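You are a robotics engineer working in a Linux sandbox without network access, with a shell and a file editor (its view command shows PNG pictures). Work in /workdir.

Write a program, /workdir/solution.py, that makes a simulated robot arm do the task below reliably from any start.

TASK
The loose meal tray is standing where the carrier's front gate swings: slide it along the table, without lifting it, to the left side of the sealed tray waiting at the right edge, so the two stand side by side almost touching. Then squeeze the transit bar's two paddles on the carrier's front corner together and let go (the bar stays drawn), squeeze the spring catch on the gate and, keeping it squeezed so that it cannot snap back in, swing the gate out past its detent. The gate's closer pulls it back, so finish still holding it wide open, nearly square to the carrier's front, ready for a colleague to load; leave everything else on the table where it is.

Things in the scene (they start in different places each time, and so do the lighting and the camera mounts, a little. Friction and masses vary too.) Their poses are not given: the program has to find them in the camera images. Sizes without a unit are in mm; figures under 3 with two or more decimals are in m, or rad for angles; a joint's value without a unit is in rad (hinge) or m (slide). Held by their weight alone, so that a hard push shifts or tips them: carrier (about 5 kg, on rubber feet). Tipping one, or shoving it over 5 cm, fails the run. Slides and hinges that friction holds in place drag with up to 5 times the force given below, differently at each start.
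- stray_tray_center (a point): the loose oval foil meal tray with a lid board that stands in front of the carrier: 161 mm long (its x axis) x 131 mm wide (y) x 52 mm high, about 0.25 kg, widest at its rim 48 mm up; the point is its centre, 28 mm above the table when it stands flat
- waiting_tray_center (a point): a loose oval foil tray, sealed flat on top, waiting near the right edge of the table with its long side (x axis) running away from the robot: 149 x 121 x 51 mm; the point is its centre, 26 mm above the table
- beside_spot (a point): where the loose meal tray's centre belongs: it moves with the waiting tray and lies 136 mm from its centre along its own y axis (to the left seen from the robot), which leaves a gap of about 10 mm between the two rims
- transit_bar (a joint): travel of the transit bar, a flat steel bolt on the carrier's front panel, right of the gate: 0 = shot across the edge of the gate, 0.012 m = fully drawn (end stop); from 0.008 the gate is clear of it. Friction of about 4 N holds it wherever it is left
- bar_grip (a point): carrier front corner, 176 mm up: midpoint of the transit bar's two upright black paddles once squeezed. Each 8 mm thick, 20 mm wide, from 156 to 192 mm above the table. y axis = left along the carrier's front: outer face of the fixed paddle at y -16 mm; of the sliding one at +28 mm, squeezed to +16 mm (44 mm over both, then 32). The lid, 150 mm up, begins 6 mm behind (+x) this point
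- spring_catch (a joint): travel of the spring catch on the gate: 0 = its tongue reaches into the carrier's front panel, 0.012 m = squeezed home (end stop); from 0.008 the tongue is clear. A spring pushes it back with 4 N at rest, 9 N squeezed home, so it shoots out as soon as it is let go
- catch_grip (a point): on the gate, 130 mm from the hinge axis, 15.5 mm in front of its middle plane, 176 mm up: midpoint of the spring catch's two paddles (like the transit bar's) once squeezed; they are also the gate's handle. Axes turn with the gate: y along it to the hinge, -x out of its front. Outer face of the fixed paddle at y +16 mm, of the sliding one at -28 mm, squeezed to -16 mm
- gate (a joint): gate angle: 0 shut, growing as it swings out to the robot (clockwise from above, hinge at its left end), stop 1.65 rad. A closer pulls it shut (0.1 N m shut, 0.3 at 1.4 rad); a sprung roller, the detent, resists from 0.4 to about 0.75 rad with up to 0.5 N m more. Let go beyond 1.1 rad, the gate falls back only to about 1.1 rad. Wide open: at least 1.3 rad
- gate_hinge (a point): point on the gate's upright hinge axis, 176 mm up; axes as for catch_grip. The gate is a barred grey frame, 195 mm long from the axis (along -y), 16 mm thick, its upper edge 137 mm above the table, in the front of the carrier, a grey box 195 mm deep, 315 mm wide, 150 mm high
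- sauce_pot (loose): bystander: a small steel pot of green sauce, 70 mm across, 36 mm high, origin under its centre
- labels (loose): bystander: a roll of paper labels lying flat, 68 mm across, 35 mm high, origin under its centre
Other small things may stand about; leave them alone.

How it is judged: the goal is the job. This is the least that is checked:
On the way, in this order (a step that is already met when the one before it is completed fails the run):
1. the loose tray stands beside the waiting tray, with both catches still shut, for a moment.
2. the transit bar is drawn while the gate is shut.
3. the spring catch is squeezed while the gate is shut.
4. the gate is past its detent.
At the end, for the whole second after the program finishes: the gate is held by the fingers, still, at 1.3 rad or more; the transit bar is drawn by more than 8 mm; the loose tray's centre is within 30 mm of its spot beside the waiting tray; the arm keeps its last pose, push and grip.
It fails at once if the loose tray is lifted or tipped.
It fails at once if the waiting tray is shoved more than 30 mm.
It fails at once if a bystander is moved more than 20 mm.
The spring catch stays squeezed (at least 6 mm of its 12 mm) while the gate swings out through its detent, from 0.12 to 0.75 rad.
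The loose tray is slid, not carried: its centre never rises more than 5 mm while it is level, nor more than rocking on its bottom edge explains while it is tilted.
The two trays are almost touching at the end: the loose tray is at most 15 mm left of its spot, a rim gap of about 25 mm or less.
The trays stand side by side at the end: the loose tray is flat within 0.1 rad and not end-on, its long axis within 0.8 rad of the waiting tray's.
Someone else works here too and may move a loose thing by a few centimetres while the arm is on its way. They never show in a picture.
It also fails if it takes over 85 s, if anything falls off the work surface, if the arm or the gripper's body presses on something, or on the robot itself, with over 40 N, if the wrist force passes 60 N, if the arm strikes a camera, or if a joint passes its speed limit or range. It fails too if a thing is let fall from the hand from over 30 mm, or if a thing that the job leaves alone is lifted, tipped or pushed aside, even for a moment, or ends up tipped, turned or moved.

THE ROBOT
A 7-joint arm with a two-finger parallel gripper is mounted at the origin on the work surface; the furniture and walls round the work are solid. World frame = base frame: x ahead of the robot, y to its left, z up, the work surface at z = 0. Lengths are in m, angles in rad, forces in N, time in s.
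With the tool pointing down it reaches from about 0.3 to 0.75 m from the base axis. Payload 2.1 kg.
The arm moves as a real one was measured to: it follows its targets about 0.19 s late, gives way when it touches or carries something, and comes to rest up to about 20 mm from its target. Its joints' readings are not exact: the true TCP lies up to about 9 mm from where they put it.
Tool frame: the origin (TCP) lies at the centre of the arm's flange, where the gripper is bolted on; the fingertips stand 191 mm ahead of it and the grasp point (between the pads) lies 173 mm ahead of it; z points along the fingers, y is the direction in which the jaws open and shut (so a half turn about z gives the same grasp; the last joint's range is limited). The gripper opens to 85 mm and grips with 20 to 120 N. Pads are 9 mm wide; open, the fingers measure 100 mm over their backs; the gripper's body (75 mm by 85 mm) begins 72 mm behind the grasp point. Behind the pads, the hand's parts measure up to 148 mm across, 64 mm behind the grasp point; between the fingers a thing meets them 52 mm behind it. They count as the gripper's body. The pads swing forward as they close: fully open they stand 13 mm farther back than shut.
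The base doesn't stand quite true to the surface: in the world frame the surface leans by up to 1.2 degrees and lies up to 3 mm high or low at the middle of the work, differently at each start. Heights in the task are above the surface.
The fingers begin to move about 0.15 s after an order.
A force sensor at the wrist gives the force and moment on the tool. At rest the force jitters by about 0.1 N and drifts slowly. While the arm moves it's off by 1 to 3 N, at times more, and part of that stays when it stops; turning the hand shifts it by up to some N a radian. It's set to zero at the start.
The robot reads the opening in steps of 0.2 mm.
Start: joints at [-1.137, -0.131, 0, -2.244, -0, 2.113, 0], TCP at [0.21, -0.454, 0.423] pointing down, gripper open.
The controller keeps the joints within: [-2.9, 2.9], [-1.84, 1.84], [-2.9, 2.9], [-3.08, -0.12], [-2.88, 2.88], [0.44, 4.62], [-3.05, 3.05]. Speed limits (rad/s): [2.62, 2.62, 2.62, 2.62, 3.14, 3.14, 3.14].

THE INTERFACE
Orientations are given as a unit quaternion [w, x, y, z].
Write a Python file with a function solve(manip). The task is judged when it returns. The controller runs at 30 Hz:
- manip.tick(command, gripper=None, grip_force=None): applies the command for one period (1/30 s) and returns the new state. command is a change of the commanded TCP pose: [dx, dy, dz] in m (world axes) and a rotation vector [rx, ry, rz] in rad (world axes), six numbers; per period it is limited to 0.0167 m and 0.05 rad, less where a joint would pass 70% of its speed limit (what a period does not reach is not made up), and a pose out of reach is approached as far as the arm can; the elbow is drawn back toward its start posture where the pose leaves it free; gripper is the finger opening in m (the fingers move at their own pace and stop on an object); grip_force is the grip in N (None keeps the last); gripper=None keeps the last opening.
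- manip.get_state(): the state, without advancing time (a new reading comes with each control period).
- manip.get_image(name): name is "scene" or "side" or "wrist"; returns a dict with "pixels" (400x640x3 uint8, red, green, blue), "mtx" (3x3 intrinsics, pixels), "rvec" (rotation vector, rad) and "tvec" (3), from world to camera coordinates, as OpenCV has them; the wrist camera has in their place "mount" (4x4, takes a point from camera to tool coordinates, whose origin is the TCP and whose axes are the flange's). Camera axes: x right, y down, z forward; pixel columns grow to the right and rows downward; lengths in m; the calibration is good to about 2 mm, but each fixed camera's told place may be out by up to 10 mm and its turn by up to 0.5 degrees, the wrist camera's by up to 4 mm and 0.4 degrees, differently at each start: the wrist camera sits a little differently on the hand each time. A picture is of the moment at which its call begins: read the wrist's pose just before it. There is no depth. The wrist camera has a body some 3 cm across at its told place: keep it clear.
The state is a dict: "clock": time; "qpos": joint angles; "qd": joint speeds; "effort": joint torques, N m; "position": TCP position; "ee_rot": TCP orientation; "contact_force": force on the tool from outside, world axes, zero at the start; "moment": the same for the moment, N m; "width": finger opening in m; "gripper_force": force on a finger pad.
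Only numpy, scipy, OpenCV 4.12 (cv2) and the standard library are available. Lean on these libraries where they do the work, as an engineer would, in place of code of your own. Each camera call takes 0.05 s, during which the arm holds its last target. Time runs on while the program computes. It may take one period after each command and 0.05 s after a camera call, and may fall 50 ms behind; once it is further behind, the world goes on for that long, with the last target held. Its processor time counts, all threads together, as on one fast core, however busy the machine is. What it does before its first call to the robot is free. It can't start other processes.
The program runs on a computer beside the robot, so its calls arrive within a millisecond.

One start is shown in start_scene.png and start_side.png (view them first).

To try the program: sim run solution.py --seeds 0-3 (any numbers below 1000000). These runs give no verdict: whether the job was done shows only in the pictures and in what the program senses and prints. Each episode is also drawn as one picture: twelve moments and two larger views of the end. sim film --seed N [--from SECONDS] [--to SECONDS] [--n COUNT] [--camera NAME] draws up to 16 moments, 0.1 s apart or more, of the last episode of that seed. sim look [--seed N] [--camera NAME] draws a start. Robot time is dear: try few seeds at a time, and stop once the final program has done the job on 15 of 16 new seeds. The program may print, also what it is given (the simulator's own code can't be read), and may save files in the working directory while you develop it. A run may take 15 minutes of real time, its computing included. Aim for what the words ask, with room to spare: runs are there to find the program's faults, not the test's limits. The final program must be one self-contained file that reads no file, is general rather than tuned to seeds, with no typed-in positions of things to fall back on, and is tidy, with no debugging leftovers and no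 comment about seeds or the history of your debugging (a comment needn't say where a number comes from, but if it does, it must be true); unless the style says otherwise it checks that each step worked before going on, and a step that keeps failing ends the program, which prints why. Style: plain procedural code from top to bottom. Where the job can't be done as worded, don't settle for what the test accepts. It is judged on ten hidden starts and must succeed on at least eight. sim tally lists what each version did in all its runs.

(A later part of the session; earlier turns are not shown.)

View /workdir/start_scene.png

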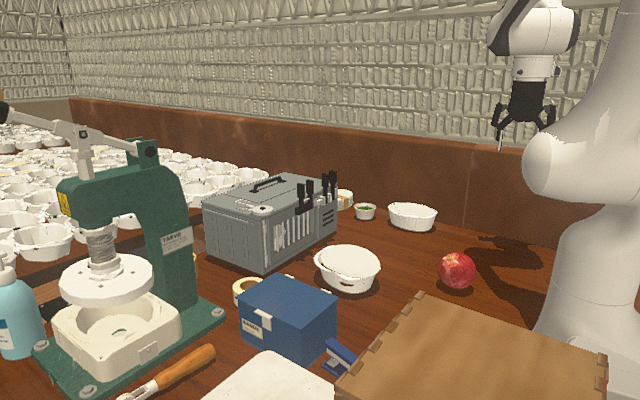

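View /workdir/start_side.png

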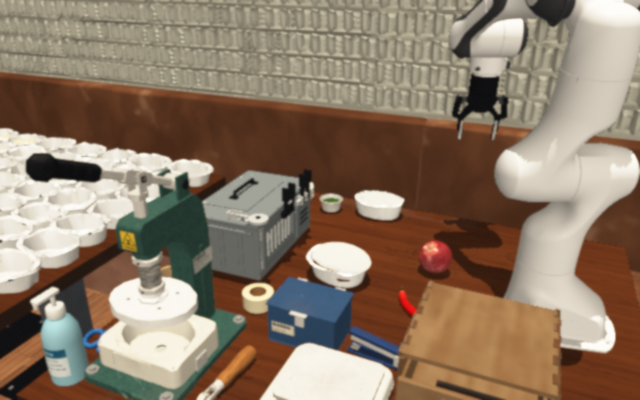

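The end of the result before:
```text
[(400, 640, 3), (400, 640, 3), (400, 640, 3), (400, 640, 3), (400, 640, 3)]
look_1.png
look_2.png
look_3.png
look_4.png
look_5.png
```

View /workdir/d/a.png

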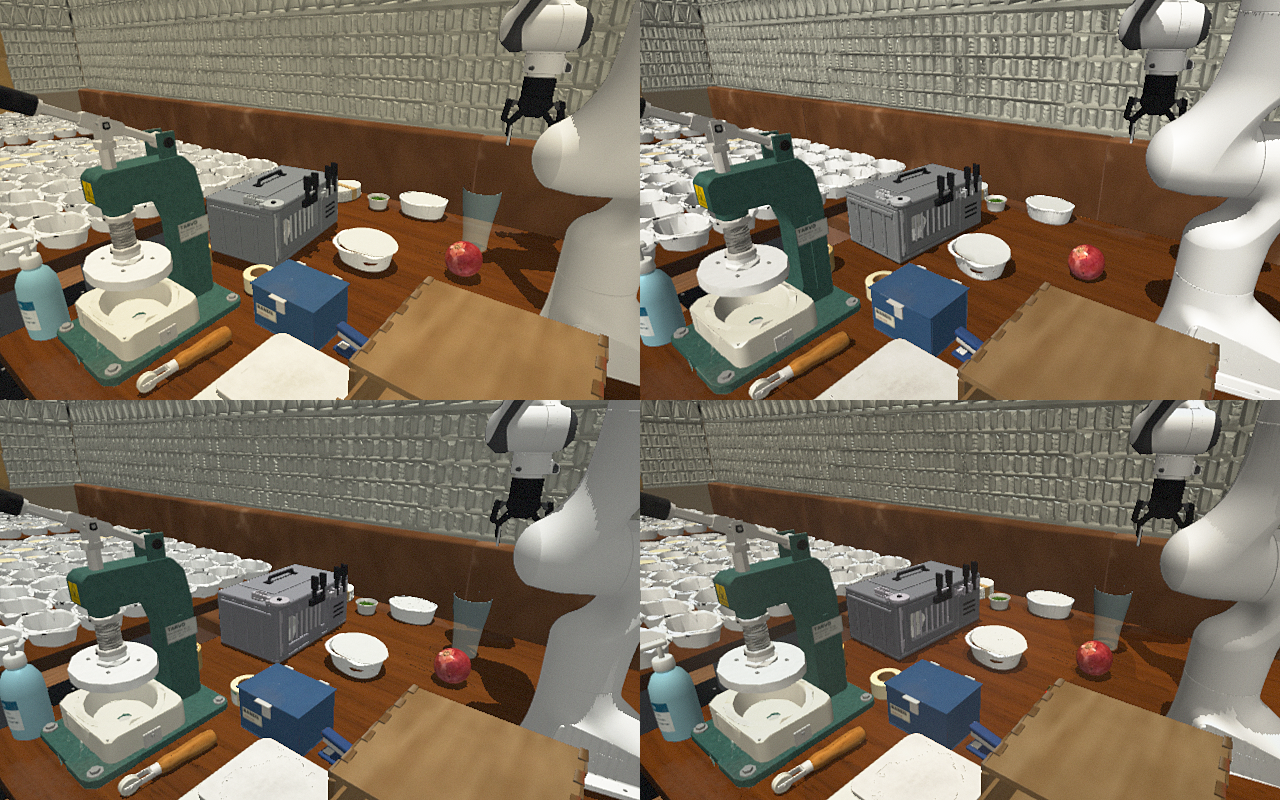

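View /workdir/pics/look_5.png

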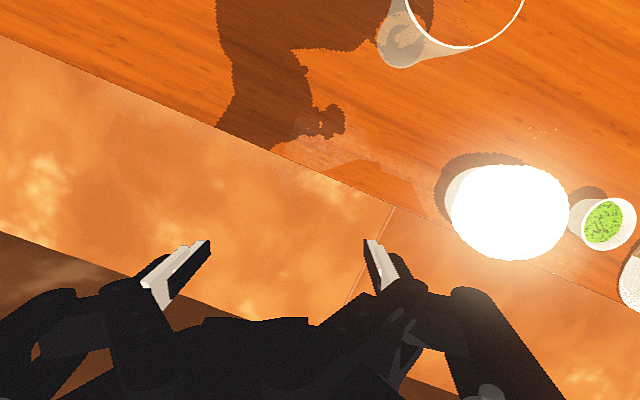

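```bash
cd /workdir; cat > g.py <<'E'
import numpy as np,cv2
K=np.array([[393.27,0,324.27],[0,393.27,196.8],[0,0,1]]);R=cv2.Rodrigues(np.array([0.6693, -2.2289,  1.5179]))[0];t=np.array([0.4005, 0.2402, 0.685 ]);C=-R.T@t
def bp(u,v,z):
    d=R.T@np.linalg.solve(K,[u,v,1]);return (C+d*(z-C[2])/d[2]).round(3)
for n,a in dict(tray=(347,260,.05),wait=(412,209,.05),pot=(365,207,.036),apple=(456,270,.04),catch=(305,188,.176),bar=(329,177,.176),c1=(262,222,.15),c2=(202,203,.15),blue=(337,295,.09),blue2=(276,273,.09),tape=(246,285,.03),wood=(420,291,.15),glass=(476,246,0),press=(150,140,.33),wall=(465,228,0)).items():print(n,bp(*a))
E
python3 g.py; sim look --seed 0; python3 -c "
import cv2
a=cv2.imread('pics/look_6.png');cv2.imwrite('d/a.png',cv2.resize(a[150:310,190:480],None,fx=5,fy=5,interpolation=cv2.INTER_CUBIC))"
```

View /workdir/d/a.png

```text
tray [0.395 0.044 0.05 ]
wait [ 0.387 -0.289  0.05 ]
pot [ 0.523 -0.266  0.036]
apple [ 0.191 -0.054  0.04 ]
catch [ 0.535 -0.     0.176]
bar [ 0.532 -0.096  0.176]
c1 [0.532 0.151 0.15 ]
c2 [0.727 0.145 0.15 ]
blue [0.313 0.21  0.09 ]
blue2 [0.446 0.212 0.09 ]
tape [0.536 0.209 0.03 ]
wood [0.17 0.21 0.15]
glass [ 0.201 -0.258  0.   ]
press [0.675 0.274 0.33 ]
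wall [ 0.254 -0.349  0.   ]
picture: /workdir/pics/look_6.png
```

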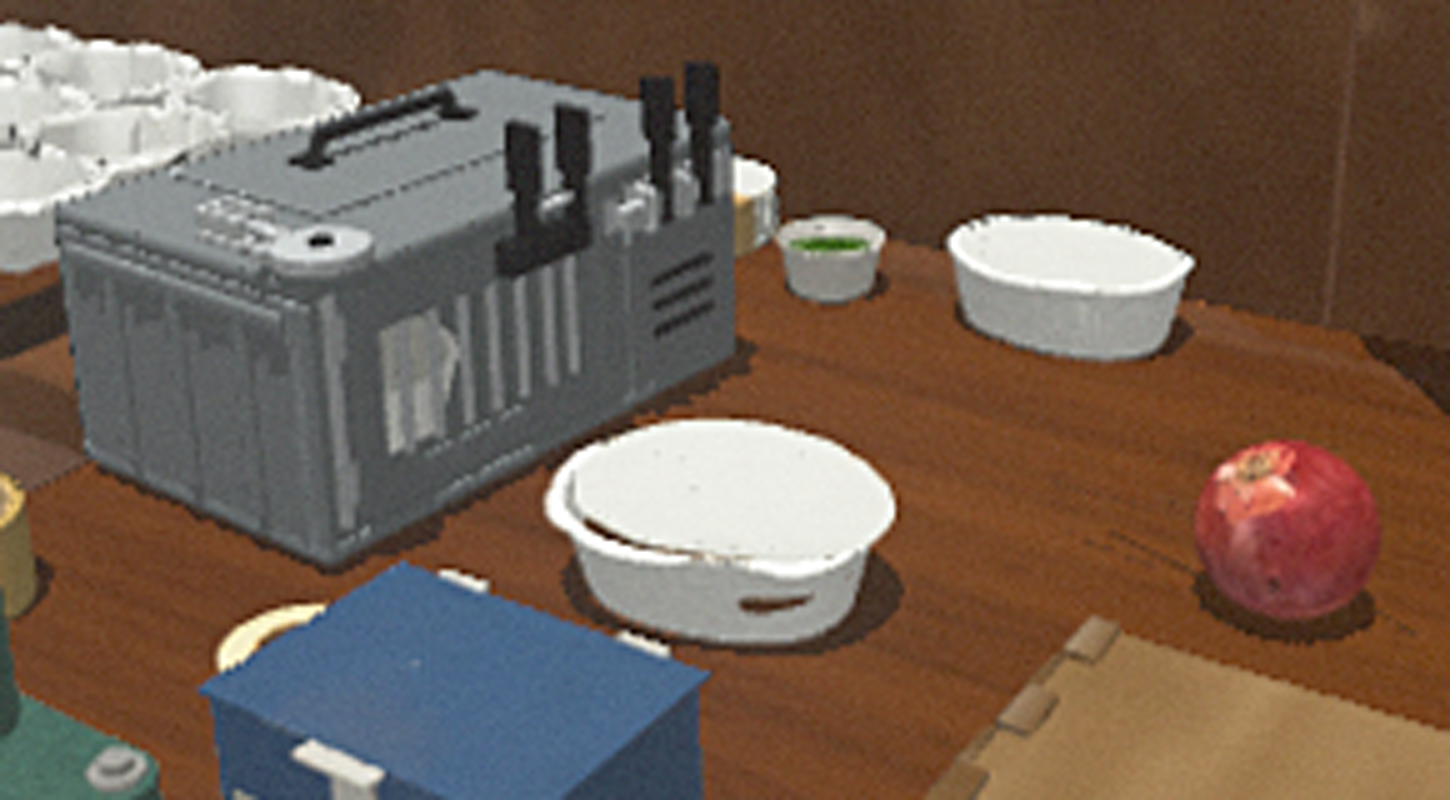

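```bash
cd /workdir; cat > p1.py <<'E'
import numpy as np, cv2, pickle, time, os
from scipy.spatial.transform import Rotation as Rot
def rot(s): return Rot.from_quat(s['ee_rot'],scalar_first=True)
def down(y): return Rot.from_euler('z',y)*Rot.from_euler('x',np.pi)
def solve(m):
    np.set_printoptions(precision=4,suppress=True)
    s=m.get_state(); c=dict(p=s['position'].copy(),R=rot(s)); out=[]
    def move(p,R,T):
        p0,R0=c['p'],c['R']; w=(R*R0.inv()).as_rotvec(); n=int(T*30); a=0
        for i in range(1,n+1):
            u=i/n;u=u*u*(3-2*u); m.tick(np.r_[(np.array(p)-p0),w]*(u-a)); a=u
        c['p'],c['R']=np.array(p),R
        for i in range(20): s=m.tick(np.zeros(6))
        print(p,s['position']-p,(rot(s)*R.inv()).as_rotvec(),s['contact_force'],s['qpos'])
    def snap(n):
        s=m.get_state(); out.append((n,s,m.get_image(n)))
    snap('scene');snap('side')
    for p in [(.36,-.25,.48),(.36,-.12,.5),(.36,.04,.48),(.46,.04,.44),(.46,-.05,.44),(.46,-.14,.44),(.53,-.05,.44),(.38,-.05,.36)]:
        move(p,down(0),1.5); snap('wrist')
    snap('scene');snap('side')
    pickle.dump(out,open('d/s_%d.pkl'%int(out[0][2]['mtx'][0,0]*1000),'wb')); print(int(out[0][2]['mtx'][0,0]*1000))
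E
sim run p1.py --seeds 0-3; cat > v.py <<'E'
import pickle,glob,cv2,numpy as np
for k,f in enumerate(sorted(glob.glob('d/s_*.pkl'))):
    o=pickle.load(open(f,'rb')); I=[i['pixels'][...,::-1] for n,s,i in o[2:11]]
    cv2.imwrite(f'd/v{k}.png',np.vstack([np.hstack(I[i:i+3]) for i in (0,3,6)]));print(k,f)
E
python3 v.py
```

View /workdir/d/v0.png

```text
seed 0: ran (19.23 s)
  peaks (forces smoothed over 0.04 s; joint_speed as a share of its limit): {'wrist_N': 1.03, 'joint_speed': 0.22}
  printed:
    (0.36, -0.25, 0.48) [ 0.0038 -0.0025 -0.0055] [-0.0083 -0.0057 -0.0188] [-6.7781 -2.5946 -0.1677] [-0.7329 -0.3535  0.1151 -2.3316  0.0397  1.9893 -0.6219]
    (0.36, -0.12, 0.5) [ 0.0054 -0.0037 -0.0027] [ 0.0065 -0.0092  0.0186] [-6.8381 -2.7577 -0.2835] [-0.4886 -0.5511  0.1356 -2.4347  0.0847  1.8928 -0.4179]
    (0.36, 0.04, 0.48) [ 0.002  -0.001  -0.0001] [0.0167 0.0136 0.0163] [-6.5374 -2.7776  0.1745] [-0.1284 -0.6181  0.1973 -2.5179  0.138   1.8929 -0.0288]
    (0.46, 0.04, 0.44) [-0.0057 -0.0018 -0.0033] [0.0176 0.0069 0.0154] [-6.9928 -2.7717  0.0314] [-0.0194 -0.278   0.0953 -2.357   0.0503  2.0738  0.0324]
    (0.46, -0.05, 0.44) [-0.0062  0.0046 -0.0028] [ 0.0171  0.0038 -0.0197] [-6.5617 -2.6719  0.0158] [-0.0497 -0.2771 -0.0491 -2.3558  0.0037  2.0737 -0.079 ]
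    (0.46, -0.14, 0.44) [-0.0056  0.0038 -0.0029] [ 0.0177  0.0004 -0.0205] [-6.6093 -2.5802  0.2451] [-0.175  -0.222  -0.1126 -2.2997 -0.0089  2.0738 -0.26  ]
    (0.53, -0.05, 0.44) [-0.0058 -0.003  -0.0036] [-0.0074 -0.0044  0.0216] [-6.9827 -2.9153 -0.0853] [-0.1271 -0.066   0.0267 -2.1345 -0.0059  2.0737 -0.1193]
    (0.38, -0.05, 0.36) [ 0.0044  0.0009 -0.0027] [-0.0021  0.0202 -0.0038] [-6.7079 -2.9338 -0.1643] [-0.127  -0.3831  0.0002 -2.6731 -0.0059  2.2702 -0.1192]
    393267
seed 1: ran (19.23 s)
  peaks (forces smoothed over 0.04 s; joint_speed as a share of its limit): {'wrist_N': 1.03, 'joint_speed': 0.22}
  printed:
    (0.36, -0.25, 0.48) [ 0.0038 -0.0025 -0.0055] [-0.0082 -0.0056 -0.019 ] [1.7318 4.398  0.2019] [-0.7329 -0.3535  0.115  -2.3315  0.0397  1.9892 -0.6217]
    (0.36, -0.12, 0.5) [ 0.0054 -0.0037 -0.0026] [ 0.0065 -0.0092  0.0186] [1.479  4.5153 0.2073] [-0.4886 -0.5511  0.1356 -2.4347  0.0847  1.8928 -0.4179]
    (0.36, 0.04, 0.48) [ 0.002  -0.001  -0.0001] [0.0166 0.0136 0.0162] [1.616  4.1929 0.121 ] [-0.1285 -0.6181  0.1973 -2.5179  0.1379  1.8928 -0.0287]
    (0.46, 0.04, 0.44) [-0.0057 -0.0018 -0.0033] [0.0175 0.0071 0.0154] [1.318  4.7129 0.0033] [-0.0194 -0.278   0.0953 -2.3569  0.0503  2.0737  0.0324]
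    (0.46, -0.05, 0.44) [-0.0062  0.0047 -0.0027] [ 0.017   0.0038 -0.0197] [1.8378 4.6665 0.1452] [-0.0496 -0.2771 -0.0491 -2.3557  0.0037  2.0737 -0.0789]
    (0.46, -0.14, 0.44) [-0.0056  0.0038 -0.0029] [ 0.0177  0.0005 -0.0205] [1.9812 4.6249 0.1345] [-0.1749 -0.222  -0.1126 -2.2996 -0.009   2.0737 -0.2599]
    (0.53, -0.05, 0.44) [-0.0058 -0.003  -0.0036] [-0.0074 -0.0044  0.0216] [ 1.5436  4.4888 -0.0856] [-0.1271 -0.066   0.0267 -2.1344 -0.0059  2.0736 -0.1193]
    (0.38, -0.05, 0.36) [ 0.0044  0.0009 -0.0027] [-0.002   0.0202 -0.0039] [ 2.0765  4.6871 -0.0922] [-0.127  -0.3832  0.0002 -2.6731 -0.0058  2.2701 -0.1191]
    393267
seed 2: ran (19.23 s)
  peaks (forces smoothed over 0.04 s; joint_speed as a share of its limit): {'wrist_N': 1.03, 'joint_speed': 0.22}; upsets: ['stray_tray was moved 19 mm at 16.8 s']
  printed:
    (0.36, -0.25, 0.48) [ 0.0038 -0.0025 -0.0055] [-0.0082 -0.0055 -0.019 ] [-0.1253  1.3974  0.0078] [-0.733  -0.3535  0.115  -2.3316  0.0397  1.9892 -0.6217]
    (0.36, -0.12, 0.5) [ 0.0053 -0.0037 -0.0026] [ 0.0065 -0.0092  0.0186] [-0.2893  1.7176  0.3756] [-0.4886 -0.5512  0.1356 -2.4347  0.0847  1.8927 -0.4179]
    (0.36, 0.04, 0.48) [ 0.0019 -0.001  -0.0001] [0.0166 0.0137 0.0164] [ 0.0407  1.5311 -0.19  ] [-0.1283 -0.6182  0.1974 -2.5179  0.1379  1.8927 -0.0287]
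    (0.46, 0.04, 0.44) [-0.0058 -0.0018 -0.0033] [0.0175 0.0071 0.0154] [-0.2744  1.3443 -0.0668] [-0.0194 -0.2781  0.0953 -2.357   0.0503  2.0736  0.0325]
    (0.46, -0.05, 0.44) [-0.0063  0.0047 -0.0027] [ 0.0171  0.0039 -0.0198] [ 0.0357  1.6829 -0.0333] [-0.0496 -0.2773 -0.0492 -2.3559  0.0037  2.0736 -0.0789]
    (0.46, -0.14, 0.44) [-0.0056  0.0038 -0.0029] [ 0.0178  0.0005 -0.0206] [-0.2495  1.6294 -0.2765] [-0.175  -0.2221 -0.1126 -2.2997 -0.0089  2.0736 -0.2599]
    (0.53, -0.05, 0.44) [-0.0059 -0.003  -0.0036] [-0.0074 -0.0045  0.0215] [-0.3637  1.9728  0.1344] [-0.1271 -0.0662  0.0267 -2.1346 -0.0058  2.0737 -0.1191]
    (0.38, -0.05, 0.36) [ 0.0043  0.0009 -0.0027] [-0.002   0.0203 -0.0039] [-0.0781  1.5596 -0.11  ] [-0.127  -0.3833  0.0002 -2.6732 -0.0058  2.27   -0.1192]
    393267
seed 3: ran (19.23 s)
  peaks (forces smoothed over 0.04 s; joint_speed as a share of its limit): {'wrist_N': 1.02, 'joint_speed': 0.22}; upsets: ['stray_tray was moved 25 mm at 7.4 s']
  printed:
    (0.36, -0.25, 0.48) [ 0.0039 -0.0025 -0.0055] [-0.0083 -0.0056 -0.0188] [-1.283   0.0426 -0.2744] [-0.7329 -0.3533  0.1151 -2.3315  0.0396  1.9894 -0.6218]
    (0.36, -0.12, 0.5) [ 0.0054 -0.0037 -0.0027] [ 0.0065 -0.0092  0.0186] [-1.6143  0.1567  0.0321] [-0.4886 -0.5509  0.1356 -2.4346  0.0846  1.8929 -0.4179]
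    (0.36, 0.04, 0.48) [ 0.002  -0.001  -0.0001] [0.0166 0.0136 0.0164] [-1.5019  0.2615  0.0869] [-0.1284 -0.6179  0.1974 -2.5178  0.1379  1.8929 -0.0288]
    (0.46, 0.04, 0.44) [-0.0057 -0.0018 -0.0034] [0.0175 0.0071 0.0155] [-1.6466  0.2812 -0.3251] [-0.0194 -0.278   0.0954 -2.357   0.0503  2.0737  0.0324]
    (0.46, -0.05, 0.44) [-0.0062  0.0047 -0.0027] [ 0.017   0.0038 -0.0196] [-1.1967  0.4363 -0.2998] [-0.0497 -0.2772 -0.0491 -2.3558  0.0036  2.0737 -0.079 ]
    (0.46, -0.14, 0.44) [-0.0056  0.0038 -0.0029] [ 0.0177  0.0005 -0.0204] [-1.3983  0.1517  0.0317] [-0.1749 -0.2221 -0.1126 -2.2996 -0.009   2.0736 -0.2599]
    (0.53, -0.05, 0.44) [-0.0059 -0.003  -0.0036] [-0.0075 -0.0044  0.0216] [-1.5287  0.005  -0.127 ] [-0.1272 -0.0661  0.0267 -2.1345 -0.0059  2.0736 -0.1193]
    (0.38, -0.05, 0.36) [ 0.0044  0.0008 -0.0027] [-0.0021  0.0203 -0.0039] [-1.3071  0.274  -0.1906] [-0.1271 -0.383   0.0002 -2.6731 -0.0059  2.2702 -0.1192]
    393267
seed 0 drawn, picture: /workdir/pics/film_5_0.png
seed 1 drawn, picture: /workdir/pics/film_5_1.png
seed 2 drawn, picture: /workdir/pics/film_5_2.png
seed 3 drawn, picture: /workdir/pics/film_5_3.png
4 run
0 d/s_393267.pkl
```

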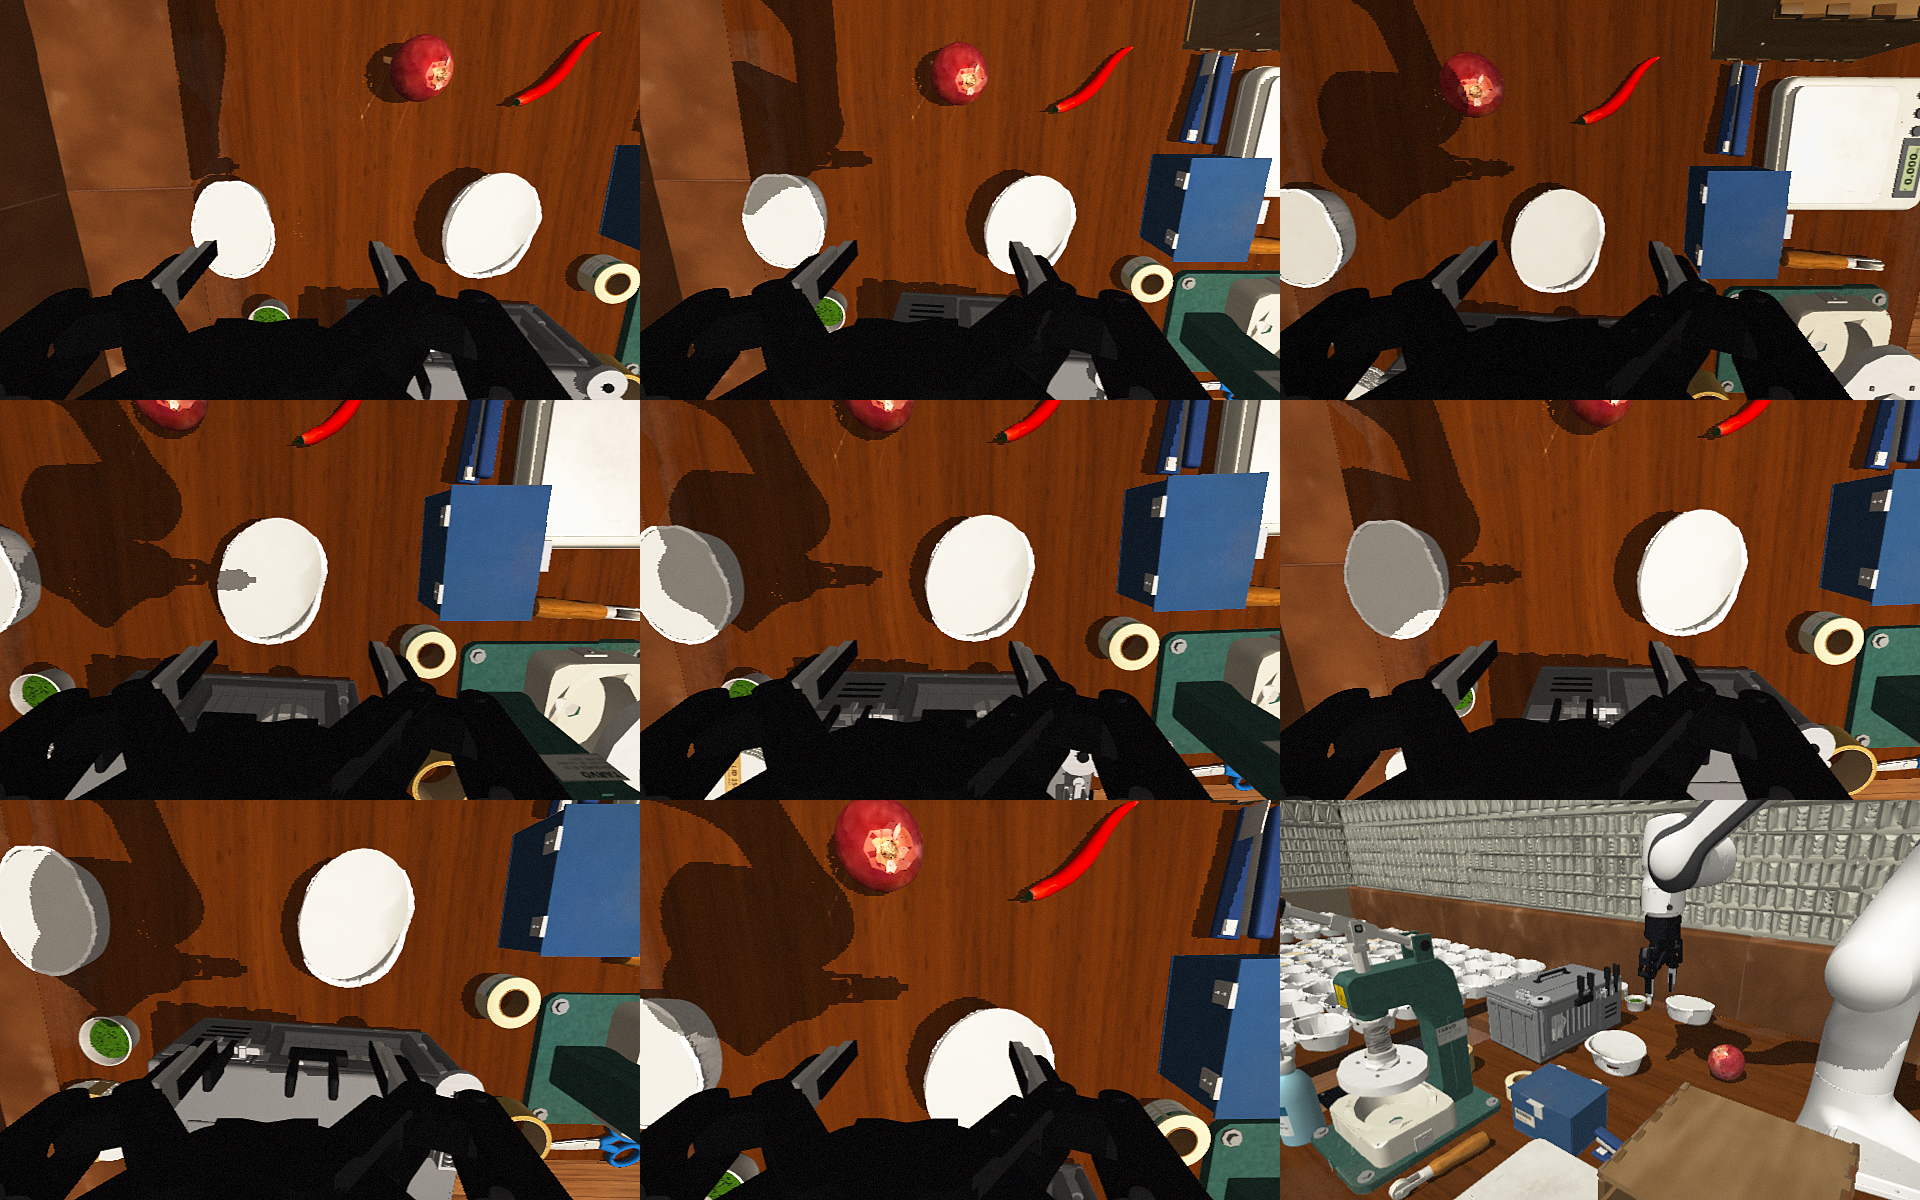

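```bash
cd /workdir; mv d/s_393267.pkl d/old3.pkl; cat > p1.py <<'E'
import numpy as np, cv2, pickle, time, os
from scipy.spatial.transform import Rotation as Rot
def rot(s): return Rot.from_quat(s['ee_rot'],scalar_first=True)
def down(y): return Rot.from_euler('z',y)*Rot.from_euler('x',np.pi)
def solve(m):
    np.set_printoptions(precision=4,suppress=True,linewidth=200)
    s=m.get_state(); c=dict(p=s['position'].copy(),R=rot(s)); out=[]
    def move(p,R,T,g=None,log=False):
        p0,R0=c['p'],c['R']; w=(R*R0.inv()).as_rotvec(); n=int(T*30); a=0
        for i in range(1,n+1):
            u=i/n;u=u*u*(3-2*u); m.tick(np.r_[(np.array(p)-p0),w]*(u-a),g); a=u
        c['p'],c['R']=np.array(p),R
        for i in range(15): s=m.tick(np.zeros(6))
        if log:
          for i in range(60):
            e=np.r_[p-s['position'],(R*rot(s).inv()).as_rotvec()]
            if i%5==0: print('   ',i,(e*1000).round(1))
            s=m.tick(e*.08)
        print(p,s['position']-p,s['contact_force'],s['moment'],s['width'])
    def snap(n):
        s=m.get_state(); out.append((n,s,m.get_image(n)))
    snap('scene');snap('side')
    for p,y,g,l in [((.5,-.12,.52),0,None,0),((.62,-.02,.52),0,None,0),((.56,0.02,.43),0,None,1),((.56,-.09,.43),0,None,0),((.61,-.04,.43),0,None,0),((.4,0.0,.48),1.57,0.,0),((.4,.10,.40),1.57,.04,0),((.4,.12,.28),1.57,.085,1)]:
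        move(p,down(y),1.7,g,l); snap('wrist')
    snap('scene');snap('side')
    k=int(out[0][2]['tvec'][0]*1e5);pickle.dump(out,open('d/s_%d.pkl'%k,'wb')); print(k)
E
sim run p1.py --seeds 0-2; python3 v.py
```

View /workdir/d/v0.png

View /workdir/d/v1.png

View /workdir/d/v2.png

```text
seed 0: ran (23.5 s)
  peaks (forces smoothed over 0.04 s; joint_speed as a share of its limit): {'wrist_N': 1.48, 'joint_speed': 0.41}
  printed:
    (0.5, -0.12, 0.52) [-0.0032  0.0017 -0.0056] [-6.9481 -2.2932 -0.1596] [-0.095   0.3133  0.0678] 0.085466
    (0.62, -0.02, 0.52) [-0.0035 -0.0013 -0.0048] [-6.6946 -2.5469 -0.1058] [-0.1171  0.2981  0.0648] 0.085466
        0 [ -6.7   1.9   4.4   7.1 -16.2 -22.7]
        5 [ -6.6   1.8   4.4   6.5 -15.4 -21.6]
        10 [ -5.4   1.3   3.5   4.2 -11.2 -15.4]
        15 [-3.1  0.4  1.6  2.5 -5.9 -8.3]
        20 [-0.7 -0.1 -0.2  1.6 -1.5 -3.2]
        25 [ 0.8 -0.2 -0.9  1.1  0.7 -0.3]
        30 [ 1.2  0.1 -0.7  0.6  1.3  1. ]
        35 [ 1.3  0.1 -0.4  0.5  1.2  1.4]
        40 [ 1.3  0.1 -0.3  0.3  1.1  1.7]
        45 [ 1.3 -0.  -0.3  0.4  1.   1.4]
        50 [ 1.3 -0.  -0.3  0.5  1.2  1.5]
        55 [ 1.3 -0.  -0.3  0.5  1.1  1.6]
    (0.56, 0.02, 0.43) [-0.0013  0.      0.0003] [-6.4462 -2.6568 -0.0448] [-0.0786  0.2605  0.0543] 0.085466
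    (0.56, -0.09, 0.43) [-0.0074  0.005   0.0004] [-6.4679 -2.2557 -0.0175] [-0.0566  0.2656  0.051 ] 0.085466
    (0.61, -0.04, 0.43) [-0.0094 -0.0015 -0.0006] [-6.7813 -2.9701 -0.4406] [-0.0832  0.3102  0.0568] 0.085466
    (0.4, 0.0, 0.48) [0.0013 0.0031 0.0003] [ -5.4181 -12.1182  -0.5322] [-0.4982  0.2396  0.1338] 0.0
    (0.4, 0.1, 0.4) [-0.0045 -0.0016  0.0038] [ -5.3058 -11.9281  -0.0758] [-0.4896  0.2053  0.146 ] 0.040015
        0 [  4.4   0.5  -3.7 -17.2 -27.    3.1]
        5 [  4.2   0.4  -3.8 -18.  -25.6   3.9]
        10 [  3.3   0.1  -4.  -19.5 -17.2   6.2]
        15 [  2.1   0.   -2.7 -13.8  -8.5   5.6]
        20 [ 1.4  0.1 -0.7 -6.9 -3.4  3.8]
        25 [ 1.   0.2  0.7 -2.2 -1.3  2.1]
        30 [ 0.8  0.3  1.  -0.2 -0.2  1. ]
        35 [0.8 0.3 1.  0.3 0.3 0.2]
        40 [ 0.8  0.2  1.   0.3  0.4 -0.1]
        45 [ 0.8  0.2  1.   0.2  0.2 -0.3]
        50 [ 0.8  0.2  1.  -0.   0.2 -0.3]
        55 [ 0.9  0.2  1.  -0.1  0.1 -0.2]
    (0.4, 0.12, 0.28) [-0.0008 -0.0002 -0.001 ] [ -5.3452 -11.7448   0.0956] [-0.4505  0.2423  0.1251] 0.085013
    40045
seed 1: ran (23.5 s)
  peaks (forces smoothed over 0.04 s; joint_speed as a share of its limit): {'wrist_N': 1.49, 'joint_speed': 0.41}
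  printed:
    (0.5, -0.12, 0.52) [-0.0031  0.0017 -0.0056] [1.8754 4.5807 0.0342] [0.0111 0.0743 0.0891] 0.085466
    (0.62, -0.02, 0.52) [-0.0035 -0.0013 -0.0049] [1.6751 4.6047 0.1649] [0.0081 0.0695 0.0812] 0.085466
        0 [ -6.7   1.9   4.4   7.1 -16.4 -22.6]
        5 [ -6.6   1.8   4.3   6.5 -15.4 -21.6]
        10 [ -5.4   1.3   3.5   4.3 -11.2 -15.4]
        15 [-3.1  0.4  1.6  2.5 -5.9 -8.3]
        20 [-0.7 -0.1 -0.2  1.6 -1.5 -3.2]
        25 [ 0.8 -0.2 -0.9  1.   0.7 -0.3]
        30 [ 1.3 -0.  -0.6  0.6  1.2  0.9]
        35 [ 1.3  0.1 -0.3  0.4  1.2  1.4]
        40 [ 1.3  0.1 -0.4  0.5  1.2  1.5]
        45 [ 1.3 -0.  -0.3  0.4  1.1  1.4]
        50 [ 1.3 -0.1 -0.3  0.4  1.1  1.4]
        55 [ 1.3 -0.  -0.3  0.5  1.1  1.6]
    (0.56, 0.02, 0.43) [-0.0013  0.      0.0003] [ 1.7483  4.5196 -0.0037] [0.0403 0.0294 0.08  ] 0.085466
    (0.56, -0.09, 0.43) [-0.0074  0.005   0.0004] [1.8262 4.6187 0.0305] [0.0389 0.0369 0.0778] 0.085466
    (0.61, -0.04, 0.43) [-0.0093 -0.0015 -0.0006] [1.4604 4.6396 0.412 ] [0.0256 0.0704 0.091 ] 0.085466
    (0.4, 0.0, 0.48) [0.0013 0.0031 0.0002] [-3.2874  7.7409  0.2125] [-0.0677  0.0684  0.0998] 0.0
    (0.4, 0.1, 0.4) [-0.0044 -0.0016  0.0037] [-3.6289  7.9228  0.1677] [-0.0369  0.0492  0.1033] 0.040015
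        0 [  4.4   0.5  -3.6 -17.1 -27.1   3.1]
        5 [  4.2   0.4  -3.8 -18.  -25.5   4. ]
        10 [  3.2   0.1  -3.9 -19.5 -17.1   6.4]
        15 [  2.1   0.1  -2.6 -13.8  -8.6   5.7]
        20 [ 1.3  0.1 -0.7 -6.8 -3.5  3.8]
        25 [ 1.   0.2  0.7 -2.3 -1.2  2.1]
        30 [ 0.8  0.3  1.  -0.2 -0.1  0.9]
        35 [0.8 0.3 1.  0.4 0.3 0.1]
        40 [ 0.8  0.2  1.   0.4  0.2 -0.2]
        45 [ 0.8  0.2  1.   0.1  0.2 -0.2]
        50 [ 0.8  0.2  1.  -0.   0.2 -0.3]
        55 [ 0.8  0.2  1.  -0.1  0.2 -0.2]
    (0.4, 0.12, 0.28) [-0.0008 -0.0002 -0.001 ] [-3.4525  7.79    0.1604] [-0.0181  0.0737  0.0994] 0.085013
    44059
seed 2: ran (23.5 s)
  peaks (forces smoothed over 0.04 s; joint_speed as a share of its limit): {'wrist_N': 1.48, 'joint_speed': 0.41}; upsets: ['stray_tray was moved 19 mm at 18.9 s']
  printed:
    (0.5, -0.12, 0.52) [-0.0032  0.0017 -0.0056] [-0.1383  1.573   0.0559] [-0.0273  0.0773 -0.0117] 0.085466
    (0.62, -0.02, 0.52) [-0.0036 -0.0013 -0.0049] [-0.0639  1.8166  0.109 ] [-0.0426  0.0631 -0.0033] 0.085466
        0 [ -6.7   1.9   4.4   7.  -16.3 -22.4]
        5 [ -6.6   1.8   4.4   6.5 -15.6 -21.6]
        10 [ -5.4   1.2   3.5   4.2 -11.3 -15.3]
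        15 [-3.   0.4  1.7  2.5 -5.9 -8.4]
        20 [-0.7 -0.1 -0.2  1.6 -1.6 -3.2]
        25 [ 0.8 -0.1 -0.9  1.   0.7 -0.2]
        30 [ 1.2  0.  -0.7  0.6  1.3  1. ]
        35 [ 1.3  0.1 -0.3  0.4  1.1  1.5]
        40 [ 1.3  0.1 -0.3  0.4  1.1  1.5]
        45 [ 1.3  0.  -0.4  0.4  1.2  1.4]
        50 [ 1.3 -0.  -0.3  0.5  1.1  1.5]
        55 [ 1.3 -0.  -0.3  0.5  1.1  1.5]
    (0.56, 0.02, 0.43) [-0.0013  0.0001  0.0003] [-0.1412  1.5447 -0.1772] [ 0.0061  0.0389 -0.0061] 0.085466
    (0.56, -0.09, 0.43) [-0.0074  0.005   0.0004] [ 0.1185  1.7493 -0.045 ] [ 0.006   0.0444 -0.0049] 0.085466
    (0.61, -0.04, 0.43) [-0.0094 -0.0015 -0.0006] [-0.4655  1.6325  0.1784] [-0.0132  0.0781 -0.0102] 0.085466
    (0.4, 0.0, 0.48) [0.0013 0.0031 0.0002] [-2.2299  2.063   0.3097] [-0.1167  0.0333  0.0263] 0.0
    (0.4, 0.1, 0.4) [-0.0045 -0.0016  0.0038] [-2.3637  1.5407  0.1528] [-0.0976  0.0054  0.0289] 0.040015
        0 [  4.4   0.5  -3.7 -17.2 -27.1   3.2]
        5 [  4.2   0.4  -3.8 -18.  -25.5   3.9]
        10 [  3.2   0.1  -4.  -19.5 -17.1   6.3]
        15 [  2.1   0.   -2.7 -13.9  -8.6   5.6]
        20 [ 1.4  0.  -0.7 -6.8 -3.5  3.6]
        25 [ 1.   0.2  0.7 -2.3 -1.3  2.1]
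        30 [ 0.8  0.3  1.1 -0.2 -0.2  0.9]
        35 [0.8 0.3 1.  0.3 0.3 0.2]
        40 [ 0.8  0.2  1.   0.3  0.3 -0.2]
        45 [ 0.8  0.2  1.   0.1  0.3 -0.3]
        50 [ 0.9  0.2  1.  -0.   0.2 -0.3]
        55 [ 0.8  0.2  1.  -0.1  0.2 -0.2]
    (0.4, 0.12, 0.28) [-0.0008 -0.0002 -0.001 ] [-2.3017  1.9505  0.0171] [-0.0786  0.0427  0.028 ] 0.085013
    40142
seed 0 drawn, picture: /workdir/pics/film_8_0.png
seed 1 drawn, picture: /workdir/pics/film_8_1.png
seed 2 drawn, picture: /workdir/pics/film_8_2.png
3 run
0 d/s_40045.pkl
1 d/s_40142.pkl
2 d/s_44059.pkl
```

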